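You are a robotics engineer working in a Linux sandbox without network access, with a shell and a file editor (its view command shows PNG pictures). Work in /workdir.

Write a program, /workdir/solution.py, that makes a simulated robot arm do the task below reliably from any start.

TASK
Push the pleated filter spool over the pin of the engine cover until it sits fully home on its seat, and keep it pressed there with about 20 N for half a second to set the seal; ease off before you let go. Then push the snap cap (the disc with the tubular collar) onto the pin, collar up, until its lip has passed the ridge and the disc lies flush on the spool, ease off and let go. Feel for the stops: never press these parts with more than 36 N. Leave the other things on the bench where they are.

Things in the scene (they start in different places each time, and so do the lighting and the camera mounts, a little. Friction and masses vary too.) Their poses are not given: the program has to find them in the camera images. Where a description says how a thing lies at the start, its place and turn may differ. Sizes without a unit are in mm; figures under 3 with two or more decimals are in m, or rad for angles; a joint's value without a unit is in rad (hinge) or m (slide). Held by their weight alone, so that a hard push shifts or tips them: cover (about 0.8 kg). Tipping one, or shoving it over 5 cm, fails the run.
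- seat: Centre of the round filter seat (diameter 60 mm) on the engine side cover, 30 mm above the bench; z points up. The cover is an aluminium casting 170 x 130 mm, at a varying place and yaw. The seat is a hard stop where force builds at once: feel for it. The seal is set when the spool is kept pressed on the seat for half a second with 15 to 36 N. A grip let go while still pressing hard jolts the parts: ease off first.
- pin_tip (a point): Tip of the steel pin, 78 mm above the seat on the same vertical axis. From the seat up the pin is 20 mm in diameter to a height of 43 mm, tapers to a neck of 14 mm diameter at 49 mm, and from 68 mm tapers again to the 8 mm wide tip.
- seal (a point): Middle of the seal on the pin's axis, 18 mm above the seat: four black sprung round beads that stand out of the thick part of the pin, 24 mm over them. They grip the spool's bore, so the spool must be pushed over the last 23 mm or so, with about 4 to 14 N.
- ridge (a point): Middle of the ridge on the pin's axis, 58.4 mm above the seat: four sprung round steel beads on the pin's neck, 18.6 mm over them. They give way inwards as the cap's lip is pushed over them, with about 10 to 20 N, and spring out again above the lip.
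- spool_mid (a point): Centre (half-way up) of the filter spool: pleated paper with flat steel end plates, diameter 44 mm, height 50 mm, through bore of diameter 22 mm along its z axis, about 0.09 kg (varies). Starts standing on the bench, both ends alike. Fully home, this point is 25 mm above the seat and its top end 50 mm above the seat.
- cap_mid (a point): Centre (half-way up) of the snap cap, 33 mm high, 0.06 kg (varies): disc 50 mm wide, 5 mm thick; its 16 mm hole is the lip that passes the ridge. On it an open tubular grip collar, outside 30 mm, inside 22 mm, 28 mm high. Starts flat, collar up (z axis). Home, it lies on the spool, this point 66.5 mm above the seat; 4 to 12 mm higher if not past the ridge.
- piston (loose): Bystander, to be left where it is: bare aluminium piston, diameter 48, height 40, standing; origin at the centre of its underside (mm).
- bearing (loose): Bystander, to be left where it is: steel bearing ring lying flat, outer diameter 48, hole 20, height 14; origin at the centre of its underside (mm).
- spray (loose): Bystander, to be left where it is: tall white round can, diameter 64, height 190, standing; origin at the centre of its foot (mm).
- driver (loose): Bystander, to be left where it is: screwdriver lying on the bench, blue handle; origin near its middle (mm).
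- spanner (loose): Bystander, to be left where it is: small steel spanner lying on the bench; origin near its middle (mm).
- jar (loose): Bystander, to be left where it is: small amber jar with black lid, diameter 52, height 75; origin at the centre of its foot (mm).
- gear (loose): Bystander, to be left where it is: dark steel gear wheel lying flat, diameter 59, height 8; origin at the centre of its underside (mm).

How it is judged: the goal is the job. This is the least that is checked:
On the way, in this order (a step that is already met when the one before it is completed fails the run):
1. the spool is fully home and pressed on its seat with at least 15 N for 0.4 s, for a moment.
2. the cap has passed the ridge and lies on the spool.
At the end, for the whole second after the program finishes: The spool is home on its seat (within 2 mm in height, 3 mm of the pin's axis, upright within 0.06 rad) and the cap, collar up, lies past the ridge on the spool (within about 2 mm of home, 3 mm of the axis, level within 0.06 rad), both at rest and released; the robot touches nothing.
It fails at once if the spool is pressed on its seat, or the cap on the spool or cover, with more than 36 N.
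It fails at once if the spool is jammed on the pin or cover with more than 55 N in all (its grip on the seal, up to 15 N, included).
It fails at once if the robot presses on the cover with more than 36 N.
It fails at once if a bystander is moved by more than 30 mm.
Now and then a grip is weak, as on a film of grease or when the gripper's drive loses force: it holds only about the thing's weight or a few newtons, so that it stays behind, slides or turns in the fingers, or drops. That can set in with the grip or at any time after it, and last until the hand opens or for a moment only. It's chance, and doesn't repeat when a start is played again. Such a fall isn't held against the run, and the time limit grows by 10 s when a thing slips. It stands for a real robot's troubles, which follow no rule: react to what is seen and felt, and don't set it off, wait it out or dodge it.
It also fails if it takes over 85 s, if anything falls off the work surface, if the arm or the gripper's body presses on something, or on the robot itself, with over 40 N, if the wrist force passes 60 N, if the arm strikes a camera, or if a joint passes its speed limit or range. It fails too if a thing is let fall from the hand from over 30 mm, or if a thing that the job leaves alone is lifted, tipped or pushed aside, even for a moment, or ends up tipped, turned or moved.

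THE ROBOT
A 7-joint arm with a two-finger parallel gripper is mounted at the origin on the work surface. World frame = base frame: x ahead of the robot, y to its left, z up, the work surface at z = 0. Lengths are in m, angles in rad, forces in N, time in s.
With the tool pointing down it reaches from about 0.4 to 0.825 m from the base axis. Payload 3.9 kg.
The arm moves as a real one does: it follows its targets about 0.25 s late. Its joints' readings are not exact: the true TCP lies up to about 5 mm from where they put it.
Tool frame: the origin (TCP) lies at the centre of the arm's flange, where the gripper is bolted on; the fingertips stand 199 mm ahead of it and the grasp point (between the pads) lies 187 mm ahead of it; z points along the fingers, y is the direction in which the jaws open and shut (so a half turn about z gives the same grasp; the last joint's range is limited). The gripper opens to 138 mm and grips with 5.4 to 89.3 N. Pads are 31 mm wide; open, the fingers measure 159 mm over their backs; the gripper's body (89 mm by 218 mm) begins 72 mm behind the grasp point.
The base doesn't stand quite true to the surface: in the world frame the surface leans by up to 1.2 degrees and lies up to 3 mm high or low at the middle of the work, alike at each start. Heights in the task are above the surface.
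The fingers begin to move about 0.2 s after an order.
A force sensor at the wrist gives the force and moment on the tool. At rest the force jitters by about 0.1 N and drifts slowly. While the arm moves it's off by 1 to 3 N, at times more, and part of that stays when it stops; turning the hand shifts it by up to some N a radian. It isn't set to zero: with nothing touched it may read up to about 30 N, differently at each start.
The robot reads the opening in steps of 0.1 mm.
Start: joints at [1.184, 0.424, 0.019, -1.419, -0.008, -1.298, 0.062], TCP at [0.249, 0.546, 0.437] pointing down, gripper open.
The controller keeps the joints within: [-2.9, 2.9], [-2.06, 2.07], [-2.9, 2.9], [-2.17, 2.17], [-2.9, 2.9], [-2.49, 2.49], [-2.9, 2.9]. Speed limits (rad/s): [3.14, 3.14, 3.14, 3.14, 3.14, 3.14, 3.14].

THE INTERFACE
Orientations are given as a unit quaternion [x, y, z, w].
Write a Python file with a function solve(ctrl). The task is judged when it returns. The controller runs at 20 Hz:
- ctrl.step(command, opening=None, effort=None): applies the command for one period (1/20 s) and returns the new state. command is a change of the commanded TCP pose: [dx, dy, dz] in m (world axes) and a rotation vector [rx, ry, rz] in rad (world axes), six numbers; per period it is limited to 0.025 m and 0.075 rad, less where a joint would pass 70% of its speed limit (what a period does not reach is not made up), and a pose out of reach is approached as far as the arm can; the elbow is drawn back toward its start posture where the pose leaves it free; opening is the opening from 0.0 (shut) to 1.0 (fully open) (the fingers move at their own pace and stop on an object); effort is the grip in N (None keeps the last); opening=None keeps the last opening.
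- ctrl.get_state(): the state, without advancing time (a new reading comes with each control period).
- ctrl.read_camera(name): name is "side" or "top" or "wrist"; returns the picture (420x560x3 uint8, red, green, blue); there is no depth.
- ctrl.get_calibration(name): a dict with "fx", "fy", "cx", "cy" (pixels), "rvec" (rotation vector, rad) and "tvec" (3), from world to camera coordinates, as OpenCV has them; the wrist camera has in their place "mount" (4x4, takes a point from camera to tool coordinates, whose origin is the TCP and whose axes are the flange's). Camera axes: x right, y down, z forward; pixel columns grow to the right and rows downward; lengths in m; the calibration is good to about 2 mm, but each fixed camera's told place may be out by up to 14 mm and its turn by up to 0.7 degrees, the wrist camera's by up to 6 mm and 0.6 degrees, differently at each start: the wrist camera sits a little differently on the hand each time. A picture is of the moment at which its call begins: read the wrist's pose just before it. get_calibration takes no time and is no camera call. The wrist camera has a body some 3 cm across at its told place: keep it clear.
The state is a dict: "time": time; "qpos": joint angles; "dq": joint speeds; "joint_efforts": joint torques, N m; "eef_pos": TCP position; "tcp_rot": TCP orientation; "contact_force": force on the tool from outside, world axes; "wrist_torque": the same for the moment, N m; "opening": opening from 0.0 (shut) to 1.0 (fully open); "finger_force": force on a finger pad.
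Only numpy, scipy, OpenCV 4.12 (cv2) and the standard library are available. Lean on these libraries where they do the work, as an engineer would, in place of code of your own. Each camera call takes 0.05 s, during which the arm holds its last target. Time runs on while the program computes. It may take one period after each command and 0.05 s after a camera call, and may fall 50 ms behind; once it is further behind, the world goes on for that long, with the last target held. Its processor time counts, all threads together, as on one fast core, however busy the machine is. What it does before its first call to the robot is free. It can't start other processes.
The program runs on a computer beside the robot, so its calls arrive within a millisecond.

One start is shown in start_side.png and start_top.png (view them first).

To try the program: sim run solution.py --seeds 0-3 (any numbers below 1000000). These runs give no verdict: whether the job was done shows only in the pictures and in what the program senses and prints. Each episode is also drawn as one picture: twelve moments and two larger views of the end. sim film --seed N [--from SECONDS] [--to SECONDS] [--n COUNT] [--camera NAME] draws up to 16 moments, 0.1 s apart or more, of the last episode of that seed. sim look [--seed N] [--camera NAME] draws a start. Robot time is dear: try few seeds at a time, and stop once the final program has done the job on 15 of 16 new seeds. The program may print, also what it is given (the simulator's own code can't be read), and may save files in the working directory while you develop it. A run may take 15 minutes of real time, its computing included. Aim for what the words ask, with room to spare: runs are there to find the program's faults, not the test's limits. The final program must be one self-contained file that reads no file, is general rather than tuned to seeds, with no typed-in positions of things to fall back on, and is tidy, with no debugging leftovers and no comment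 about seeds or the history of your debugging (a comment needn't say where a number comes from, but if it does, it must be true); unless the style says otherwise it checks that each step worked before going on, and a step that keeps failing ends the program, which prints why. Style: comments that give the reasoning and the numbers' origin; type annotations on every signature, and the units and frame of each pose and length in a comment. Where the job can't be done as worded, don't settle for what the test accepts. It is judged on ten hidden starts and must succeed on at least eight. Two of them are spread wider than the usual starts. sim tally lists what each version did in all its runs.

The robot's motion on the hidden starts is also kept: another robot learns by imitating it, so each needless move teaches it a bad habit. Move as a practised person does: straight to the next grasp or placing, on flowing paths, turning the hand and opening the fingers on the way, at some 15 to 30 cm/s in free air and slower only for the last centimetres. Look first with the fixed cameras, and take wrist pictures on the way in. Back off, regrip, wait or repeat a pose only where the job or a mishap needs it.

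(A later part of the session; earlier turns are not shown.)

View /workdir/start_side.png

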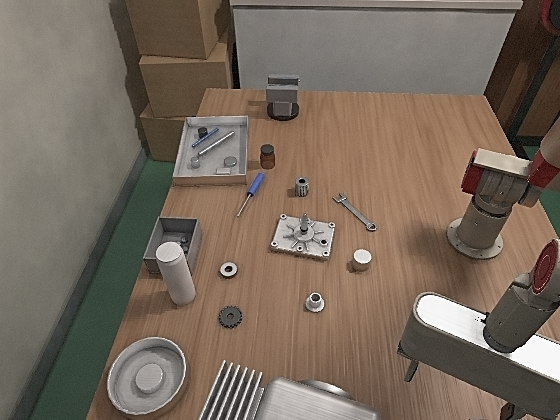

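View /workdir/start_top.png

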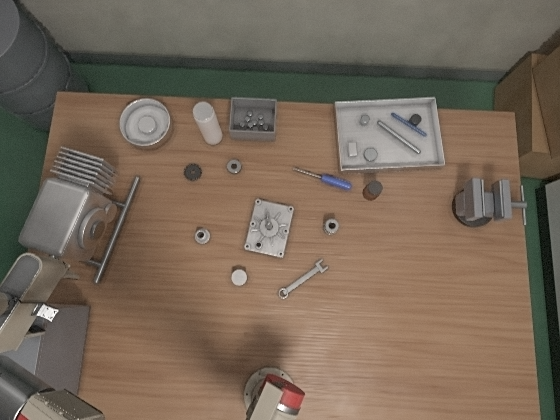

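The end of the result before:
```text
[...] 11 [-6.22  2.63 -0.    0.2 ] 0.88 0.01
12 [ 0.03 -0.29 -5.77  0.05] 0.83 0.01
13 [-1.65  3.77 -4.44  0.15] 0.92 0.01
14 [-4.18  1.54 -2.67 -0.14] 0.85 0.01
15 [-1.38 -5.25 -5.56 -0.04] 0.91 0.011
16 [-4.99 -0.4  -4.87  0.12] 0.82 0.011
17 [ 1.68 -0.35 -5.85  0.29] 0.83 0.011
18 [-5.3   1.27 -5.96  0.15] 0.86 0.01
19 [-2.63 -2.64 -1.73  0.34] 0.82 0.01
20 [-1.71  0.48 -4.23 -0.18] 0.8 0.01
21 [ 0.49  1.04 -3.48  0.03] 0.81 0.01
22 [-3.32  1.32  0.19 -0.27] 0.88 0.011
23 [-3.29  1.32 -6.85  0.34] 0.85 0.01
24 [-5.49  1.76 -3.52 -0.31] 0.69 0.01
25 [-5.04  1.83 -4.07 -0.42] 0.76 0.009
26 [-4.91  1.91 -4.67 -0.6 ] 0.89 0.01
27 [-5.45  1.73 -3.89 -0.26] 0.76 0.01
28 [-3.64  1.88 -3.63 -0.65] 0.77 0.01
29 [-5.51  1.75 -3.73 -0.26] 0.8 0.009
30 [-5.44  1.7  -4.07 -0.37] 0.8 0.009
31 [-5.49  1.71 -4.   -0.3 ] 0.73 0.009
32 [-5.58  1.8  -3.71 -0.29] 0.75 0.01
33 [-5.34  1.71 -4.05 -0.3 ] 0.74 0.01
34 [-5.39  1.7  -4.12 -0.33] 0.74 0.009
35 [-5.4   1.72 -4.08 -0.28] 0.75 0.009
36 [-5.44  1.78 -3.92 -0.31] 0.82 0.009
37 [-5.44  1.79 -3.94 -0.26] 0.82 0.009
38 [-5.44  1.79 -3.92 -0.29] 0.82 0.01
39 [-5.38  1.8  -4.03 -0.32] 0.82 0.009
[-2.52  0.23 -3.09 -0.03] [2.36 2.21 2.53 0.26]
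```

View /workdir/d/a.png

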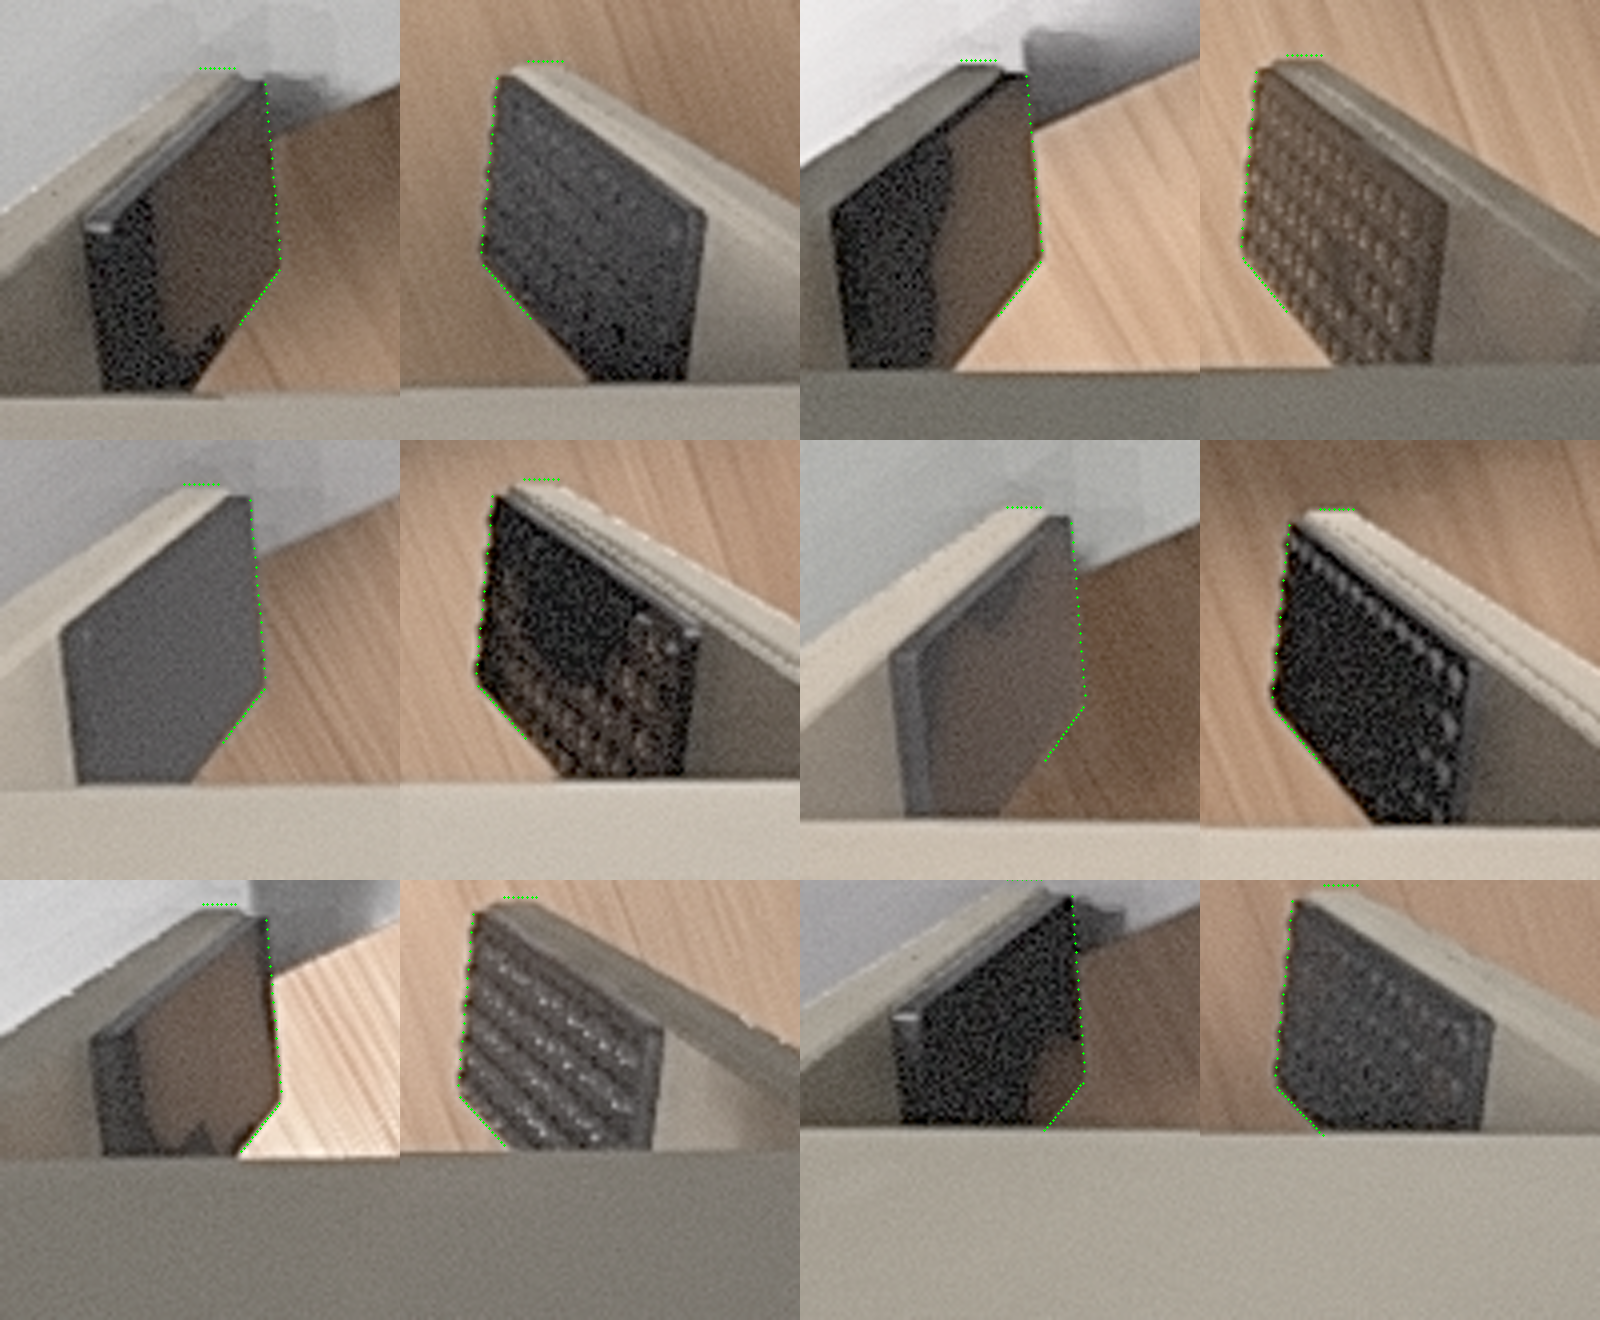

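```bash
cd /workdir; python3 - <<'E'
import pickle,numpy as np
from scipy.optimize import least_squares
cal,log,pics=pickle.load(open('d/fly.pkl','rb'))
t=np.array([s['time'] for p,s in log]);C=np.array([p for p,s in log]);M=np.array([s['eef_pos'] for p,s in log])
def sim(x):
    a=C[0].copy();b=a.copy();o=[];tp=0;prev=C[0]
    for ti,c in zip(t,C):
        n=round((ti-tp)/.05);tp=ti
        for u in [prev]*(n-1)+[c]:
            a=a+x[0]*(u-a);b=b+x[1]*(a-b)
        prev=c;o.append(b)
    return (np.array(o)+x[2:]-M)[10:]
r=least_squares(lambda x:sim(x).ravel(),[.3,.5,0,0,0]);print(r.x,sim(r.x).std(0),abs(sim(r.x)).max(0))
E
cat > p1.py <<'E'
"""Fit the filter spool and its snap cap on the pin of the engine cover.

The fixed cameras find the things to a centimetre or two. Wrist pictures taken on the way in
refine that to about a millimetre, and show how the part sits in the fingers. The stops are
found by feel.

Units are m, rad, N and s. "World" is the robot's base frame, "tool" the flange frame, and a
"pose" is a 4x4 matrix that takes points from a thing's own frame to the named one. The "hand"
is the grasp point between the pads. Pixels are (column, row).
"""
from __future__ import annotations

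from collections import deque
from collections.abc import Iterator
from dataclasses import dataclass
from typing import Any

import cv2
import numpy as np
from scipy.ndimage import map_coordinates
from scipy.optimize import least_squares, linear_sum_assignment
from scipy.spatial.transform import Rotation

Array = np.ndarray

PERIOD = 0.05  # s, of the controller
UP = np.array([0.0, 0.0, 1.0])
FLIP = Rotation.from_euler("x", np.pi)  # turns an upright frame into a tool pointing down

# The gripper, from its description. Lengths in m, tool frame.
GRASP_POINT = np.array([0.0, 0.0, 0.187])
FINGERTIPS = np.array([0.0, 0.0, 0.199])
FULL_OPENING = 0.138
FINGER_THICKNESS = 0.011
PAD_HALF_WIDTH = 0.0155
BODY_HALF_SIZE = (0.0445, 0.109)
BODY_FRONT = 0.115

# The cover, in m, in its own frame: origin at the seat's centre, z up the pin, x along its length.
COVER_SIZE = (0.170, 0.130)
SEAT_HEIGHT = 0.030  # above the bench
PIN_TIP = 0.078
# The six dark bolt holes round the seat, measured by triangulating wrist pictures.
BOLT_HOLES = np.array([[x, y, -0.004] for x in (-0.074, 0.0, 0.074) for y in (-0.054, 0.054)])
BOLT_HOLE_RADIUS, BOSS_RADIUS = 0.0043, 0.009


@dataclass(frozen=True)
class Shape:
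    """A round thing standing on its foot, as a stack of cylinders. Lengths in m."""

    name: str
    tiers: tuple[tuple[float, float, float], ...]  # radius, bottom and top above the foot
    bore: float  # radius of the hole in its top

    @property
    def height(self) -> float:
        return self.tiers[-1][2]

    @property
    def grip_width(self) -> float:
        return 2 * self.tiers[-1][0]


SPOOL = Shape("spool", ((0.022, 0.0, 0.050),), 0.011)
CAP = Shape("cap", ((0.025, 0.0, 0.005), (0.015, 0.005, 0.033)), 0.011)
LOOKALIKES = (
    Shape("piston", ((0.024, 0.0, 0.040),), 0.0),
    Shape("bearing", ((0.024, 0.0, 0.014),), 0.010),
    Shape("gear", ((0.028, 0.0, 0.008),), 0.007),
    Shape("jar", ((0.026, 0.0, 0.060), (0.022, 0.060, 0.075)), 0.0),
)


class Failure(Exception):
    """The job cannot go on; the message says why."""


class Mishap(Exception):
    """A step went wrong in a way that a fresh grip may mend."""


# ---------------------------------------------------------------- geometry


def make_pose(rotation: Rotation, position: Array) -> Array:
    """The pose with this rotation and position (m)."""
    pose = np.eye(4)
    pose[:3, :3], pose[:3, 3] = rotation.as_matrix(), position
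    return pose


def apply(pose: Array, points: Array) -> Array:
    """Points (..., 3; m) taken through a pose."""
    return points @ pose[:3, :3].T + pose[:3, 3]


def turn_about(pivot: Array, rotvec: Array) -> Array:
    """The pose that turns by a rotation vector (rad) about a pivot (m)."""
    rotation = Rotation.from_rotvec(rotvec)
    return make_pose(rotation, pivot - rotation.apply(pivot))


def limit(vector: Array, length: float) -> Array:
    """The vector, shortened to this length if it is longer."""
    return vector * min(1.0, length / max(float(np.linalg.norm(vector)), 1e-12))


def circle(radius: float, z: float, count: int = 24) -> Array:
    """Points (m) on a circle about the z axis."""
    angle = np.linspace(0.0, 2 * np.pi, count, endpoint=False)
    return np.stack([radius * np.cos(angle), radius * np.sin(angle), np.full(count, z)], axis=1)


def box(xs: tuple[float, ...], ys: tuple[float, ...], zs: tuple[float, ...]) -> Array:
    """All the points (m) with these coordinates."""
    return np.array([[x, y, z] for x in xs for y in ys for z in zs])


@dataclass
class View:
    """A picture with the camera that took it."""

    image: Array
    matrix: Array  # 3x3 intrinsics, pixels
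    pose: Array  # camera to world, m

    def project(self, points: Array) -> Array:
        """Pixels of world points (..., 3; m)."""
        rays = (points - self.pose[:3, 3]) @ (self.pose[:3, :3] @ self.matrix.T)
        return rays[..., :2] / rays[..., 2:]

    def at_height(self, pixels: Array, z: float) -> Array:
        """World points (m) at height z that show at these pixels."""
        rays = np.insert(pixels.astype(float), 2, 1.0, axis=-1) @ (self.pose[:3, :3] @ np.linalg.inv(self.matrix)).T
        return self.pose[:3, 3] + rays * (z - self.pose[2, 3]) / rays[..., 2:]

    def scale(self, point: Array) -> float:
        """Pixels per m at a world point."""
        return float(self.matrix[0, 0] / ((point - self.pose[:3, 3]) @ self.pose[:3, 2]))


def intrinsics(calibration: dict[str, Any]) -> Array:
    """The 3x3 camera matrix (pixels) of a calibration."""
    c = calibration
    return np.array([[c["fx"], 0.0, c["cx"]], [0.0, c["fy"], c["cy"]], [0.0, 0.0, 1.0]])


def inside(outline: Array, pixels: Array, margin: float) -> Array:
    """Which pixels lie in the convex hull of the outline's pixels, or within margin of it."""
    hull = cv2.convexHull(outline.astype(np.float32))
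    return np.array([cv2.pointPolygonTest(hull, (float(u), float(v)), True) > -margin for u, v in pixels], bool)


def peaks(score: Array, floor: float, spacing: int) -> Array:
    """Pixels at which a score map has a local maximum above the floor."""
    top = cv2.dilate(score, np.ones((spacing, spacing), np.uint8))
    return np.argwhere((score >= top) & (score > floor))[:, ::-1]


# ---------------------------------------------------------------- the fixed cameras

# A plan of the bench round the arm's reach: world x by row, world y by column, in m.
CELL = 0.004
PLAN_CORNER = np.array([0.10, -0.70])
PLAN = np.stack(np.meshgrid(np.arange(230), np.arange(350), indexing="ij"), axis=-1) * CELL + PLAN_CORNER
# The arm's reach of 0.4 to 0.825 m, widened for the fixed cameras' error and the tilt it allows.
REACHABLE = (np.linalg.norm(PLAN, axis=-1) > 0.30) & (np.linalg.norm(PLAN, axis=-1) < 0.85)


def greyness(image: Array) -> Array:
    """0 on the bench and 1 on colourless things: wood stays orange in light and in shadow."""
    rgb = cv2.GaussianBlur(image.astype(np.float32), (0, 0), 0.7)
    red, green, blue = cv2.split(rgb)
    warmth = np.clip(200 * (red - blue) / ((red + green + blue) / 3 + 5), 0, 255)
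    # Glare pales the wood, so compare with the wood nearby; the floor keeps big grey things grey.
    coarse = warmth[::4, ::4].astype(np.uint8)
    wood = np.maximum(cv2.medianBlur(coarse, 17), 0.75 * np.median(coarse[35:75, 45:95])).astype(np.float32)
    return np.clip(1 - warmth / cv2.resize(wood, warmth.shape[::-1]), 0, 1)


class Survey:
    """What the two fixed cameras show. Positions are in the world, in m, as the top one has it."""

    def __init__(self, top: View, side: View) -> None:
        self.views = (top, side)
        self.grey = tuple(greyness(view.image) for view in self.views)

    def plan(self, camera: int, z: float) -> Array:
        """A camera's greyness on the plan's cells at height z (m); unseen cells count as grey."""
        pixels = self.views[camera].project(np.insert(PLAN, 2, z, axis=-1)).astype(np.float32)
        return cv2.remap(self.grey[camera], pixels, None, cv2.INTER_LINEAR, borderValue=1.0)

    def match_cover(self, camera: int, allowed: Array, yaws: Array) -> tuple[float, Array, float]:
        """Score (0 to 1), centre (x, y) and yaw of the best grey cover-sized rectangle with wood round it."""
        plan = self.plan(camera, 0.02)  # the height of the casting's outline
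        x, y = np.mgrid[-30:31, -30:31] * CELL
        best = (-1.0, np.zeros(2), 0.0)
        for yaw in yaws:
            outside = np.maximum(np.abs(x * np.cos(yaw) + y * np.sin(yaw)) - COVER_SIZE[0] / 2,
                                 np.abs(y * np.cos(yaw) - x * np.sin(yaw)) - COVER_SIZE[1] / 2)
            within = np.clip(0.5 - outside / CELL, 0, 1)
            around = np.clip(0.5 - (outside - 0.012) / CELL, 0, 1) - within
            score = cv2.filter2D(plan, -1, (within / within.sum() - around / around.sum()).astype(np.float32))
            _, top, _, (column, row) = cv2.minMaxLoc(score, allowed.astype(np.uint8))
            if top > best[0]:
                best = (top, PLAN[row, column], float(yaw))
        return best

    def find_cover(self) -> Array:
        """The cover's pose. Also shifts the side camera so that both cameras agree on it."""
        _, centre, yaw = self.match_cover(0, REACHABLE, np.radians(np.arange(-90, 90, 15)))
        near = np.linalg.norm(PLAN - centre, axis=-1) < 0.06
        score, centre, yaw = self.match_cover(0, near, yaw + np.radians(np.arange(-7.5, 8, 2.5)))
        if score < 0.4:
            raise Failure("the top camera shows no cover")
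        self.views[1].pose[:2, 3] += centre - self.match_cover(1, near, np.array([yaw]))[1]
        return make_pose(Rotation.from_euler("z", yaw), np.r_[centre, SEAT_HEIGHT])

    def match_shape(self, camera: int, shape: Shape, foot: Array) -> tuple[float, Array]:
        """The share of a patch's variance that the shape explains near this foot, and its best foot.

        The shape is drawn as wall, top faces and bore. Their shades are left free, as polished
        metal takes any shade under a changing light.
        """
        view, fine = self.views[camera], 4
        half, slack = int(0.047 * view.scale(foot)), int(0.018 * view.scale(foot)) + 1
        size = 2 * half + 1
        centre = np.round(view.project(foot + UP * shape.height / 2))
        faces = []
        for radius, bottom, top in shape.tiers:
            faces += [(1, np.vstack([circle(radius, bottom), circle(radius, top)])), (2, circle(radius, top))]
        if shape.bore:
            faces.append((3, circle(shape.bore, shape.height)))
        drawing = np.zeros((size * fine, size * fine), np.uint8)
        for label, points in faces:
            pixels = (view.project(foot + points) - centre + half + 0.5) * fine
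            cv2.fillConvexPoly(drawing, cv2.convexHull(pixels.astype(np.int32)), label)
        masks = [cv2.resize(np.float32(drawing == label), (size, size), interpolation=cv2.INTER_AREA)
                 for label in range(1, drawing.max() + 1)]
        columns = np.stack([cv2.GaussianBlur(mask, (0, 0), 0.6).ravel() for mask in masks], axis=1)
        basis = np.ascontiguousarray(np.linalg.qr(columns - columns.mean(axis=0))[0].T).reshape(-1, size, size)

        window = (size + 2 * slack,) * 2
        light = cv2.getRectSubPix(view.image, window, tuple(centre)).mean(axis=2, dtype=np.float32)
        planes = (light / max(np.median(light), 1), cv2.getRectSubPix(self.grey[camera], window, tuple(centre)))
        explained = sum(cv2.matchTemplate(plane, b, cv2.TM_CCORR) ** 2 for plane in planes for b in basis)
        _, best, _, (u, v) = cv2.minMaxLoc(explained)
        total = sum(plane[v:v + size, u:u + size].var() for plane in planes) * size**2
        return best / max(total, 1e-6), view.at_height(view.project(foot) + (u - slack, v - slack), foot[2])

    def round_things(self) -> Array:
        """Rough feet of the grey spots some 50 mm across that have wood round them."""
        distance = np.hypot(*np.mgrid[-10:11, -10:11]) * CELL
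        within, around = (distance < 0.022) & (distance > 0.009), (distance > 0.030) & (distance < 0.040)
        score = cv2.filter2D(self.plan(0, 0.02), -1, np.float32(within / within.sum() - around / around.sum()))
        column, row = peaks(score * REACHABLE, 0.36, 9).T
        return np.insert(PLAN[row, column], 2, 0.0, axis=1)

    def find_parts(self, wanted: tuple[Shape, ...]) -> dict[Shape, Array]:
        """The feet of those wanted parts that stand upright on the bench."""
        shapes, spots = wanted + LOOKALIKES, self.round_things()
        scores, feet = np.zeros((len(shapes), len(spots))), {}
        for i, shape in enumerate(shapes):
            for j, spot in enumerate(spots):
                from_top, feet[i, j] = self.match_shape(0, shape, spot)
                scores[i, j] = (from_top + self.match_shape(1, shape, feet[i, j])[0]) / 2
        # A thing that shows clearly suits any shape fairly well, so rate it against its own best.
        rating = scores - 0.8 * scores.max(axis=0)
        pairs = zip(*linear_sum_assignment(np.maximum(rating, 0), maximize=True))
        return {shapes[i]: feet[i, j] for i, j in pairs if i < len(wanted) and scores[i, j] > 0.45}

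    def clearances(self) -> tuple[Array, Array]:
        """Plans of the distance (m) to the nearest thing on the bench, and to the nearest tall one."""
        low = self.plan(0, 0.02) > 0.35
        # Something tall is grey along an upright line in both cameras.
        tall = np.min([self.plan(camera, z) for camera in (0, 1) for z in (0.13, 0.155, 0.18)], axis=0) > 0.25
        tall = cv2.morphologyEx(tall.astype(np.uint8), cv2.MORPH_OPEN, np.ones((3, 3), np.uint8)) > 0
        return tuple(CELL * cv2.distanceTransform(np.uint8(~taken), cv2.DIST_L2, 5) for taken in (low, tall))


# ---------------------------------------------------------------- the wrist camera


def fit_edges(view: View, points: Array, tangents: Array, guesses: list[Array], reach: int,
              sigma: Array) -> tuple[Array, float]:
    """Fit a rigid set of edge points (m, own frame) to the picture.

    Each guessed pose is tried within reach pixels, and the best one is refined. sigma is how far
    the position (m) and the rotation vector (rad) may be expected to move, along world axes.
    Returns the pose and the share of the points that have an edge under them.
    """
    smooth = cv2.GaussianBlur(view.image, (0, 0), 0.7).astype(np.float32)
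    planes = cv2.transform(smooth, np.float32([[1 / 3, 1 / 3, 1 / 3], [1, 0, -1]]))  # brightness, warmth
    gradient = np.dstack([cv2.Sobel(planes, cv2.CV_32F, *order, scale=1 / 8) for order in ((1, 0), (0, 1))])

    def outline(pose: Array) -> tuple[Array, Array]:
        pixels = view.project(apply(pose, points))
        along = view.project(apply(pose, points + 1e-4 * tangents)) - pixels
        return pixels, along[:, ::-1] * (1, -1) / np.linalg.norm(along, axis=1, keepdims=True)

    def contrast(g: Array, nu: Array | float, nv: Array | float) -> Array:
        return np.hypot(g[..., 0] * nu + g[..., 2] * nv, g[..., 1] * nu + g[..., 3] * nv)

    # Search: each point votes where an edge runs its way. Votes level off from a contrast of
    # 10 grey levels a pixel, so that a few bright edges don't outvote a whole faint outline.
    outlines = [outline(guess) for guess in guesses]
    corners = np.round([pixels for pixels, _ in outlines]).astype(int) - reach
    first, span = corners.min(axis=(0, 1)), 2 * reach + 1
    patch = cv2.warpAffine(gradient, np.c_[np.eye(2), -first], tuple(corners.max(axis=(0, 1)) - first + span),
                           flags=cv2.INTER_NEAREST)
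    across = [contrast(patch, float(np.cos(a)), float(np.sin(a))) for a in np.arange(8) * np.pi / 8]
    maps = [np.maximum(across[i] - across[i - 4], 0) / (across[i] + 10) for i in range(8)]
    results = []
    for (_, normals), corner in zip(outlines, corners - first):
        bins = np.round(np.arctan2(normals[:, 1], normals[:, 0]) * 8 / np.pi).astype(int) % 8
        results.append(cv2.minMaxLoc(sum(maps[b][v:v + span, u:u + span] for b, (u, v) in zip(bins, corner))))
    best = int(np.argmax([result[1] for result in results]))
    start = guesses[best]
    shift = view.pose[:3, :2] @ (np.array(results[best][3]) - reach) / view.scale(start[:3, 3])

    def moved(x: Array) -> Array:
        return make_pose(Rotation.from_rotvec(x[3:]) * Rotation.from_matrix(start[:3, :3]), start[:3, 3] + x[:3])

    # Refine: reweighted Gauss-Newton steps toward the crest of the contrast across each point.
    x = np.r_[shift, 0.0, 0.0, 0.0]
    for width in (2.5, 2.0, 1.5, 1.5):  # pixels
        pose = moved(x)
        pixels, normals = outline(pose)
        offsets = np.arange(-width, width + 0.1, 0.25)
        samples = np.float32(pixels[:, None] + normals[:, None] * offsets[:, None])
        profile = contrast(cv2.remap(gradient, samples, None, cv2.INTER_CUBIC), normals[:, :1], normals[:, 1:])
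        top = profile.max(axis=1)
        crest = np.maximum(profile - 0.8 * top[:, None], 1e-9)
        error = crest @ offsets / crest.sum(axis=1)
        found = top > np.maximum(3.0, profile[:, [0, -1]].max(axis=1))
        weight = found * top / (top + 8) / (1 + (error / (0.4 * width)) ** 2) / 0.5**2
        world = apply(pose, points)
        slope = np.stack([np.sum((view.project(world + 1e-5 * axis) - pixels) * normals, axis=1) / 1e-5
                          for axis in np.eye(3)], axis=1)
        slope = np.hstack([slope, np.cross(world - pose[:3, 3], slope)])
        x += np.linalg.solve(slope.T * weight @ slope + np.diag(sigma**-2), slope.T @ (weight * error) - x / sigma**2)
    return moved(x), float(np.mean(found & (np.abs(error) < 0.8)))


@dataclass
class WristView(View):
    """A wrist picture with the state of the hand when it was taken."""

    tool: Array  # tool to world, m
    gap: float  # between the pads, m

    def unhidden(self, points: Array) -> Array:
        """Which world points (m) are in the picture and clear of the gripper."""
        pixels = self.project(points)
        body_row = self.project(apply(self.tool, np.array([0.030, 0.0, 0.110])))[1]
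        seen = np.all((pixels > 4) & (pixels < (self.image.shape[1] - 4, body_row)), axis=1)
        for side in (-1, 1):
            ys = (side * self.gap / 2, side * (self.gap / 2 + FINGER_THICKNESS))
            finger = box((-PAD_HALF_WIDTH, PAD_HALF_WIDTH), ys, (BODY_FRONT, FINGERTIPS[2]))
            seen &= ~inside(self.project(apply(self.tool, finger)), pixels, 1.0)
        return seen


def calibrate_mount(view: WristView, mount: Array) -> Array | None:
    """The camera-to-tool pose (m) that puts the fingers where they show; None if they don't."""
    lines = []
    for side in (-1, 1):  # from the fingertips, m: a pad's end, its far edge, and the finger's end
        y = side * (view.gap / 2 + 0.0002)
        lines += [((0.0135, y, 0), (-0.0135, y, 0), 20), ((-0.0145, y, -0.001), (-0.0145, y, -0.016), 16),
                  ((0.015, y + side * 0.004, 0), (0.015, y + side * 0.009, 0), 8)]
    points = np.vstack([np.linspace(a, b, count) for a, b, count in lines])
    tangents = np.vstack([np.tile(np.sign(np.subtract(b, a)), (count, 1)) for a, b, count in lines])
    guesses = [make_pose(Rotation.identity(), FINGERTIPS + UP * dz) for dz in np.arange(-0.010, 0.009, 0.002)]
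    seen, support = fit_edges(View(view.image, view.matrix, mount), points, tangents, guesses, 20,
                              np.array([0.01, 0.01, 0.01, 1e-4, 1e-4, 0.01]))
    return make_pose(Rotation.identity(), FINGERTIPS) @ np.linalg.inv(seen) @ mount if support > 0.6 else None


def fit_part(view: WristView, shape: Shape, guess: Array, heights: Array, reach: float,
             tilt: float) -> tuple[Array, float]:
    """The world pose of a part's foot (m) from its rims, and the share of the rims that was found.

    It is sought at these heights along the guess's axis (m), within reach across it (m), and may
    tilt from the guess by about this much (rad).
    """
    rims = [circle(shape.bore, shape.height, 40), circle(shape.grip_width / 2, shape.height, 48)]
    radius, _, top = shape.tiers[0]
    if len(shape.tiers) > 1:  # the cap's disc, where the collar doesn't hide it
        rim = circle(radius, top, 48)
        collar = np.vstack([circle(shape.grip_width / 2, z) for z in shape.tiers[1][1:]])
        rims.append(rim[~inside(view.project(apply(guess, collar)), view.project(apply(guess, rim)), 2.0)])
    else:  # the side of the spool's foot that faces the camera
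        rim = circle(radius, 0.0, 48)
        rims.append(rim[rim[:, :2] @ apply(np.linalg.inv(guess), view.pose[:3, 3])[:2] > 1.5 * radius**2])
    points = np.vstack(rims)
    seen = view.unhidden(apply(guess, points))
    if seen.mean() < 0.5:
        return guess, 0.0
    # Fit about the top, whose place the picture gives whatever the tilt.
    lift = make_pose(Rotation.identity(), UP * shape.height)
    points = points[seen] - UP * shape.height
    tangents = np.cross(UP, points) / np.linalg.norm(points[:, :2], axis=1, keepdims=True)
    guesses = [guess @ lift @ make_pose(Rotation.identity(), UP * height) for height in heights]
    pose, support = fit_edges(view, points, tangents, guesses, int(reach * view.scale(guess[:3, 3])) + 2,
                              np.array([0.02, 0.02, 0.01, tilt, tilt, tilt]))
    return pose @ np.linalg.inv(lift), support


def find_bolt_holes(view: WristView, cover: Array, reach: float) -> tuple[Array, Array]:
    """Indices and pixels of the bolt holes that show, given a cover pose good to about reach (m)."""
    nothing = np.zeros(0, int), np.zeros((0, 2))
    holes = apply(cover, BOLT_HOLES)
    indices = np.flatnonzero(view.unhidden(holes))
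    if len(indices) < 3:
        return nothing
    expected, scale = view.project(holes[indices]), view.scale(holes[indices].mean(axis=0))
    half = int(0.85 * BOSS_RADIUS * scale)
    distance = np.hypot(*np.mgrid[-half:half + 1, -half:half + 1])
    template = np.float32(np.clip(distance - BOLT_HOLE_RADIUS * scale + 0.5, 0, 1))
    score = cv2.matchTemplate(np.float32(cv2.cvtColor(view.image, cv2.COLOR_RGB2GRAY)), template, cv2.TM_CCOEFF_NORMED)
    u, v = (peaks(score[1:-1, 1:-1], 0.7, 5) + 1).T
    if len(u) < 3:
        return nothing
    vertex = [(before - after) / (2 * np.minimum(before + after - 2 * score[v, u], -1e-6))
              for before, after in ((score[v, u - 1], score[v, u + 1]), (score[v - 1, u], score[v + 1, u]))]
    spots = np.c_[u, v] + np.transpose(vertex) + half

    # Try each shift that lays one hole on one spot, and keep the one that explains the most holes.
    offsets = spots[None] - expected[:, None]
    shifts = offsets[np.linalg.norm(offsets, axis=2) < reach * scale]
    if not len(shifts):
        return nothing
    misses = np.linalg.norm(offsets[None] - shifts[:, None, None], axis=3) / scale
    tolerance = 0.002 + 0.12 * reach
    best = misses[np.argmin(np.minimum(misses.min(axis=2), tolerance).sum(axis=1))]
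    matched = best.min(axis=1) < tolerance
    return (indices[matched], spots[best.argmin(axis=1)[matched]]) if matched.sum() >= 3 else nothing


class Eye:
    """The wrist camera, and the cover's pose as its pictures give it."""

    def __init__(self, calibration: dict[str, Any], cover: Array) -> None:
        self.matrix = intrinsics(calibration)
        self.base_mount = np.array(calibration["mount"])  # camera to tool, m
        self.calibrated = False
        self.cover = cover  # cover to world, m
        self.cover_error = 0.05  # m, how far the cover may be from there
        # The bench's lean about world x and y, then the camera's twist about the fingertips, in rad.
        # Their spreads are about half of the most that the description allows.
        self.angles = np.zeros(5)
        self.prior, self.spread = np.zeros(5), np.radians([0.7, 0.7, 0.35, 0.35, 0.15])
        self.sightings: list[tuple[Array, Array, Array]] = []  # tool pose, holes' indices, pixels

    @property
    def mount(self) -> Array:
        return turn_about(FINGERTIPS, self.angles[2:]) @ self.base_mount

    @property
    def lean(self) -> Rotation:
        return Rotation.from_rotvec([*self.angles[:2], 0.0])

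    def view(self, image: Array, tool: Array, gap: float) -> WristView:
        """A picture taken at this tool pose (world, m) and gap between the pads (m)."""
        return WristView(image, self.matrix, tool @ self.mount, tool, gap)

    def calibrate(self, view: WristView) -> None:
        """Take out the mount's error of up to 6 mm, from a picture of the empty fingers at rest."""
        mount = calibrate_mount(view, self.base_mount)
        if mount is not None:
            self.base_mount, self.calibrated = mount, True

    def start_afresh(self) -> None:
        """Keep the angles but drop the sightings, as the cover may have shifted under a push."""
        if self.sightings:
            self.prior, self.spread = self.angles.copy(), np.radians(np.full(5, 0.15))
            self.sightings, self.cover_error = [], 0.02

    def track_cover(self, view: WristView) -> bool:
        """Adjust the cover's pose and the angles to all sightings; False if this picture adds none."""
        indices, pixels = find_bolt_holes(view, self.cover, self.cover_error)
        if not len(indices):
            return False
        sightings = self.sightings + [(view.tool, indices, pixels)]
        to_tool = np.vstack([np.repeat(np.linalg.inv(tool)[None], len(i), axis=0) for tool, i, _ in sightings])
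        holes = BOLT_HOLES[np.concatenate([i for _, i, _ in sightings])]
        seen = np.vstack([p for _, _, p in sightings])
        # The arm's own error changes from place to place, so far-off pictures count for less.
        noise = np.concatenate([np.full(len(i), 0.15 + 3.0 * np.linalg.norm(tool[:3, 3] - view.tool[:3, 3]))
                                for tool, i, _ in sightings])

        def cover_pose(x: Array) -> Array:
            return make_pose(Rotation.from_rotvec([*x[4:6], 0.0]) * Rotation.from_rotvec(UP * x[3]), x[:3])

        def residuals(x: Array) -> Array:
            in_tool = np.einsum("nij,nj->ni", to_tool[:, :3, :3], apply(cover_pose(x), holes)) + to_tool[:, :3, 3]
            camera = View(view.image, self.matrix, turn_about(FINGERTIPS, x[6:]) @ self.base_mount)
            return np.r_[((camera.project(in_tool) - seen) / noise[:, None]).ravel(), (x[4:] - self.prior) / self.spread]

        start = np.r_[self.cover[:3, 3], np.arctan2(self.cover[1, 0], self.cover[0, 0]), self.angles]
        fit = least_squares(residuals, start, method="lm", ftol=1e-4)
        if np.abs(fit.fun).max() > 6.0:  # standard deviations: a spot was taken for the wrong hole
            return False
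        self.cover, self.angles = cover_pose(fit.x), fit.x[4:]
        self.sightings, self.cover_error = sightings, 0.010
        return True
E
cat > t3.py <<'E'
from p1 import *
import pickle,glob,time,sys
cv2.setNumThreads(1)
np.set_printoptions(precision=2,suppress=True,linewidth=200)
D=[pickle.load(open(f,'rb')) for f in sorted(glob.glob('d/start_*'))]
def mk(d,n):
    c=d[1][n];return View(d[2][n],intrinsics(c),np.linalg.inv(make_pose(Rotation.from_rotvec(c['rvec']),c['tvec'])))
tiles=[]
for i,d in enumerate(D):
    t0=time.process_time()
    S=Survey(mk(d,'top'),mk(d,'side'));c=S.find_cover();t1=time.process_time();P=S.find_parts((SPOOL,CAP));t2=time.process_time();lo,hi=S.clearances()
    print(i,c[:2,3],round(np.degrees(np.arctan2(c[1,0],c[0,0]))),{k.name:v[:2] for k,v in P.items()},len(S.round_things()),'%.2f %.2f %.2f'%(t1-t0,t2-t1,time.process_time()-t2))
    if i==0: c0,P0=c,P
    a=np.dstack([(lo==0)*150,(lo==0)*150,(hi==0)*255]).astype('u1')
    for s in S.round_things(): cv2.circle(a,tuple(((s[:2]-PLAN_CORNER)/CELL).astype(int)[::-1]),9,(0,255,0))
    tiles.append(a[::-1,::-1])
cv2.imwrite('d/a.png',np.vstack([np.hstack(tiles[5*r:5*r+5]) for r in range(4)]))
cal,log,pics=pickle.load(open('d/fly.pkl','rb'))
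eye=Eye(cal['wrist'],c0)
for i,(s,im) in enumerate(pics):
    T=make_pose(Rotation.from_quat(s['tcp_rot']),s['eef_pos']);v=eye.view(im,T,s['opening']*.138)
    if i==0: eye.calibrate(v);continue
    t0=time.process_time();ok=eye.track_cover(v);t1=time.process_time()
    v=eye.view(im,T,s['opening']*.138)
    print(i,ok,len(eye.sightings[-1][1]) if ok else 0,eye.cover[:3,3]*1e3,np.degrees(eye.angles),'%.3f'%(t1-t0),end=' ')
    for sh in (SPOOL,CAP):
        t0=time.process_time();p,sup=fit_part(v,sh,make_pose(eye.lean,P0[sh]),np.array([-.01,0,.01]),.045,.003)
        if sup: print(sh.name,p[:3,3]*1e3,'%.2f %.3f'%(sup,time.process_time()-t0),end=' ')
    print()
E
python3 t3.py
```

View /workdir/d/a.png

```text
[ 0.29951014  0.29951132  0.00236426 -0.00075422  0.00083704] [0.0020947  0.00308623 0.00262314] [0.00730147 0.00906993 0.01188102]
0 [0.48 0.01] -28 {'spool': array([ 0.61, -0.11]), 'cap': array([0.55, 0.24])} 15 0.11 0.32 0.02
1 [0.56 0.12] -18 {'spool': array([ 0.52, -0.22]), 'cap': array([0.44, 0.23])} 17 0.10 0.38 0.02
2 [0.55 0.04] 5 {'spool': array([ 0.47, -0.23]), 'cap': array([0.4 , 0.32])} 14 0.09 0.28 0.02
3 [0.58 0.04] -5 {'spool': array([0.51, 0.29]), 'cap': array([ 0.65, -0.18])} 15 0.10 0.31 0.02
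4 [ 0.54 -0.03] -25 {'spool': array([ 0.56, -0.24]), 'cap': array([0.55, 0.31])} 15 0.10 0.31 0.02
5 [0.63 0.11] -10 {'spool': array([ 0.47, -0.17]), 'cap': array([0.52, 0.34])} 14 0.10 0.31 0.03
6 [0.54 0.12] -15 {'spool': array([ 0.44, -0.31]), 'cap': array([0.49, 0.36])} 16 0.11 0.34 0.02
7 [0.61 0.08] -7 {'spool': array([0.63, 0.22]), 'cap': array([ 0.45, -0.22])} 12 0.10 0.25 0.03
8 [ 0.64 -0.05] 15 {'spool': array([0.42, 0.34]), 'cap': array([ 0.47, -0.2 ])} 18 0.10 0.35 0.03
9 [0.64 0.06] -25 {'spool': array([0.45, 0.19]), 'cap': array([ 0.53, -0.22])} 12 0.09 0.25 0.02
10 [0.53 0.07] -20 {'spool': array([ 0.41, -0.16]), 'cap': array([0.61, 0.23])} 17 0.09 0.34 0.03
11 [0.48 0.1 ] -28 {'spool': array([0.38, 0.38]), 'cap': array([ 0.41, -0.32])} 15 0.09 0.30 0.02
12 [ 0.42 -0.08] -12 {'spool': array([0.62, 0.29]), 'cap': array([ 0.47, -0.3 ])} 15 0.10 0.31 0.03
13 [0.54 0.01] -25 {'spool': array([0.45, 0.2 ]), 'cap': array([ 0.42, -0.28])} 15 0.10 0.30 0.03
14 [ 0.48 -0.08] 20 {'spool': array([0.43, 0.34]), 'cap': array([ 0.58, -0.19])} 15 0.09 0.30 0.02
15 [0.56 0.06] -15 {'spool': array([0.56, 0.27]), 'cap': array([ 0.54, -0.28])} 14 0.09 0.28 0.02
16 [0.56 0.02] -7 {'spool': array([ 0.55, -0.13]), 'cap': array([0.61, 0.17])} 16 0.09 0.32 0.02
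17 [0.59 0.01] 10 {'spool': array([0.42, 0.17]), 'cap': array([ 0.55, -0.2 ])} 13 0.10 0.25 0.03
18 [0.57 0.08] -25 {'spool': array([0.46, 0.31]), 'cap': array([ 0.38, -0.34])} 17 0.10 0.34 0.03
19 [0.54 0.07] -25 {'spool': array([0.48, 0.36]), 'cap': array([ 0.48, -0.29])} 16 0.09 0.32 0.03
20 [0.5  0.02] 2 {'spool': array([0.55, 0.14]), 'cap': array([ 0.45, -0.19])} 15 0.09 0.28 0.02
21 [ 0.5 -0.1] -22 {'spool': array([0.45, 0.22]), 'cap': array([ 0.65, -0.18])} 13 0.09 0.24 0.03
22 [0.57 0.02] 7 {'spool': array([0.53, 0.17]), 'cap': array([ 0.49, -0.26])} 17 0.09 0.33 0.02
23 [ 0.58 -0.08] -22 {'spool': array([ 0.52, -0.2 ]), 'cap': array([0.51, 0.35])} 13 0.09 0.24 0.02
1 False 0 [480.   8.  30.] [0. 0. 0. 0. 0.] 0.000 cap [543.38 235.96 -21.52] 0.97 0.010 
2 True 4 [469.67  12.1   24.25] [-0.51  0.09  0.1   0.08  0.  ] 0.007 cap [542.62 243.88 -19.93] 0.88 0.010 
3 True 6 [472.35  10.71  27.21] [-0.9  -0.02 -0.52 -0.04 -0.3 ] 0.007 spool [ 599.81 -113.15   -9.21] 0.87 0.010 cap [541.29 249.44 -17.99] 0.96 0.011 
4 True 5 [472.6   10.44  27.4 ] [-0.7  -0.08 -0.59 -0.05 -0.35] 0.006 spool [ 598.8  -109.96   -7.02] 0.92 0.010 cap [540.22 250.8  -16.26] 0.98 0.011 
5 True 5 [472.57  10.4   27.49] [-0.67 -0.13 -0.6  -0.06 -0.34] 0.007 spool [ 598.69 -110.14   -7.44] 0.93 0.010 cap [540.16 250.89 -16.41] 0.98 0.011 
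6 True 4 [473.91   9.96  27.53] [-0.85 -0.38 -0.75  0.31 -0.28] 0.007 spool [ 600.44 -110.61   -3.2 ] 0.92 0.011 cap [542.83 249.17 -13.23] 0.82 0.012 
7 False 0 [473.91   9.96  27.53] [-0.85 -0.38 -0.75  0.31 -0.28] 0.000 spool [ 597.52 -107.47   -2.55] 0.92 0.012 
8 False 0 [473.91   9.96  27.53] [-0.85 -0.38 -0.75  0.31 -0.28] 0.000 spool [ 597.52 -107.37   -0.98] 0.91 0.012 
9 False 0 [473.91   9.96  27.53] [-0.85 -0.38 -0.75  0.31 -0.28] 0.000 spool [ 597.4  -107.5    -2.43] 0.93 0.011 
10 False 0 [473.91   9.96  27.53] [-0.85 -0.38 -0.75  0.31 -0.28] 0.000 spool [ 597.35 -107.69   -2.84] 0.92 0.011 
11 False 0 [473.91   9.96  27.53] [-0.85 -0.38 -0.75  0.31 -0.28] 0.000 spool [ 597.34 -110.08   -3.42] 0.89 0.011 cap [539.49 249.49 -14.06] 1.00 0.011 
12 False 0 [473.91   9.96  27.53] [-0.85 -0.38 -0.75  0.31 -0.28] 0.000 spool [ 596.63 -119.63   -9.61] 0.79 0.010 cap [539.22 246.34 -15.95] 0.91 0.011 
13 False 0 [473.91   9.96  27.53] [-0.85 -0.38 -0.75  0.31 -0.28] 0.000 cap [539.17 243.47 -16.58] 0.88 0.012 
14 False 0 [473.91   9.96  27.53] [-0.85 -0.38 -0.75  0.31 -0.28] 0.000 cap [539.32 243.01 -16.09] 0.90 0.012 
15 False 0 [473.91   9.96  27.53] [-0.85 -0.38 -0.75  0.31 -0.28] 0.000 cap [539.62 243.13 -13.43] 0.77 0.012
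```

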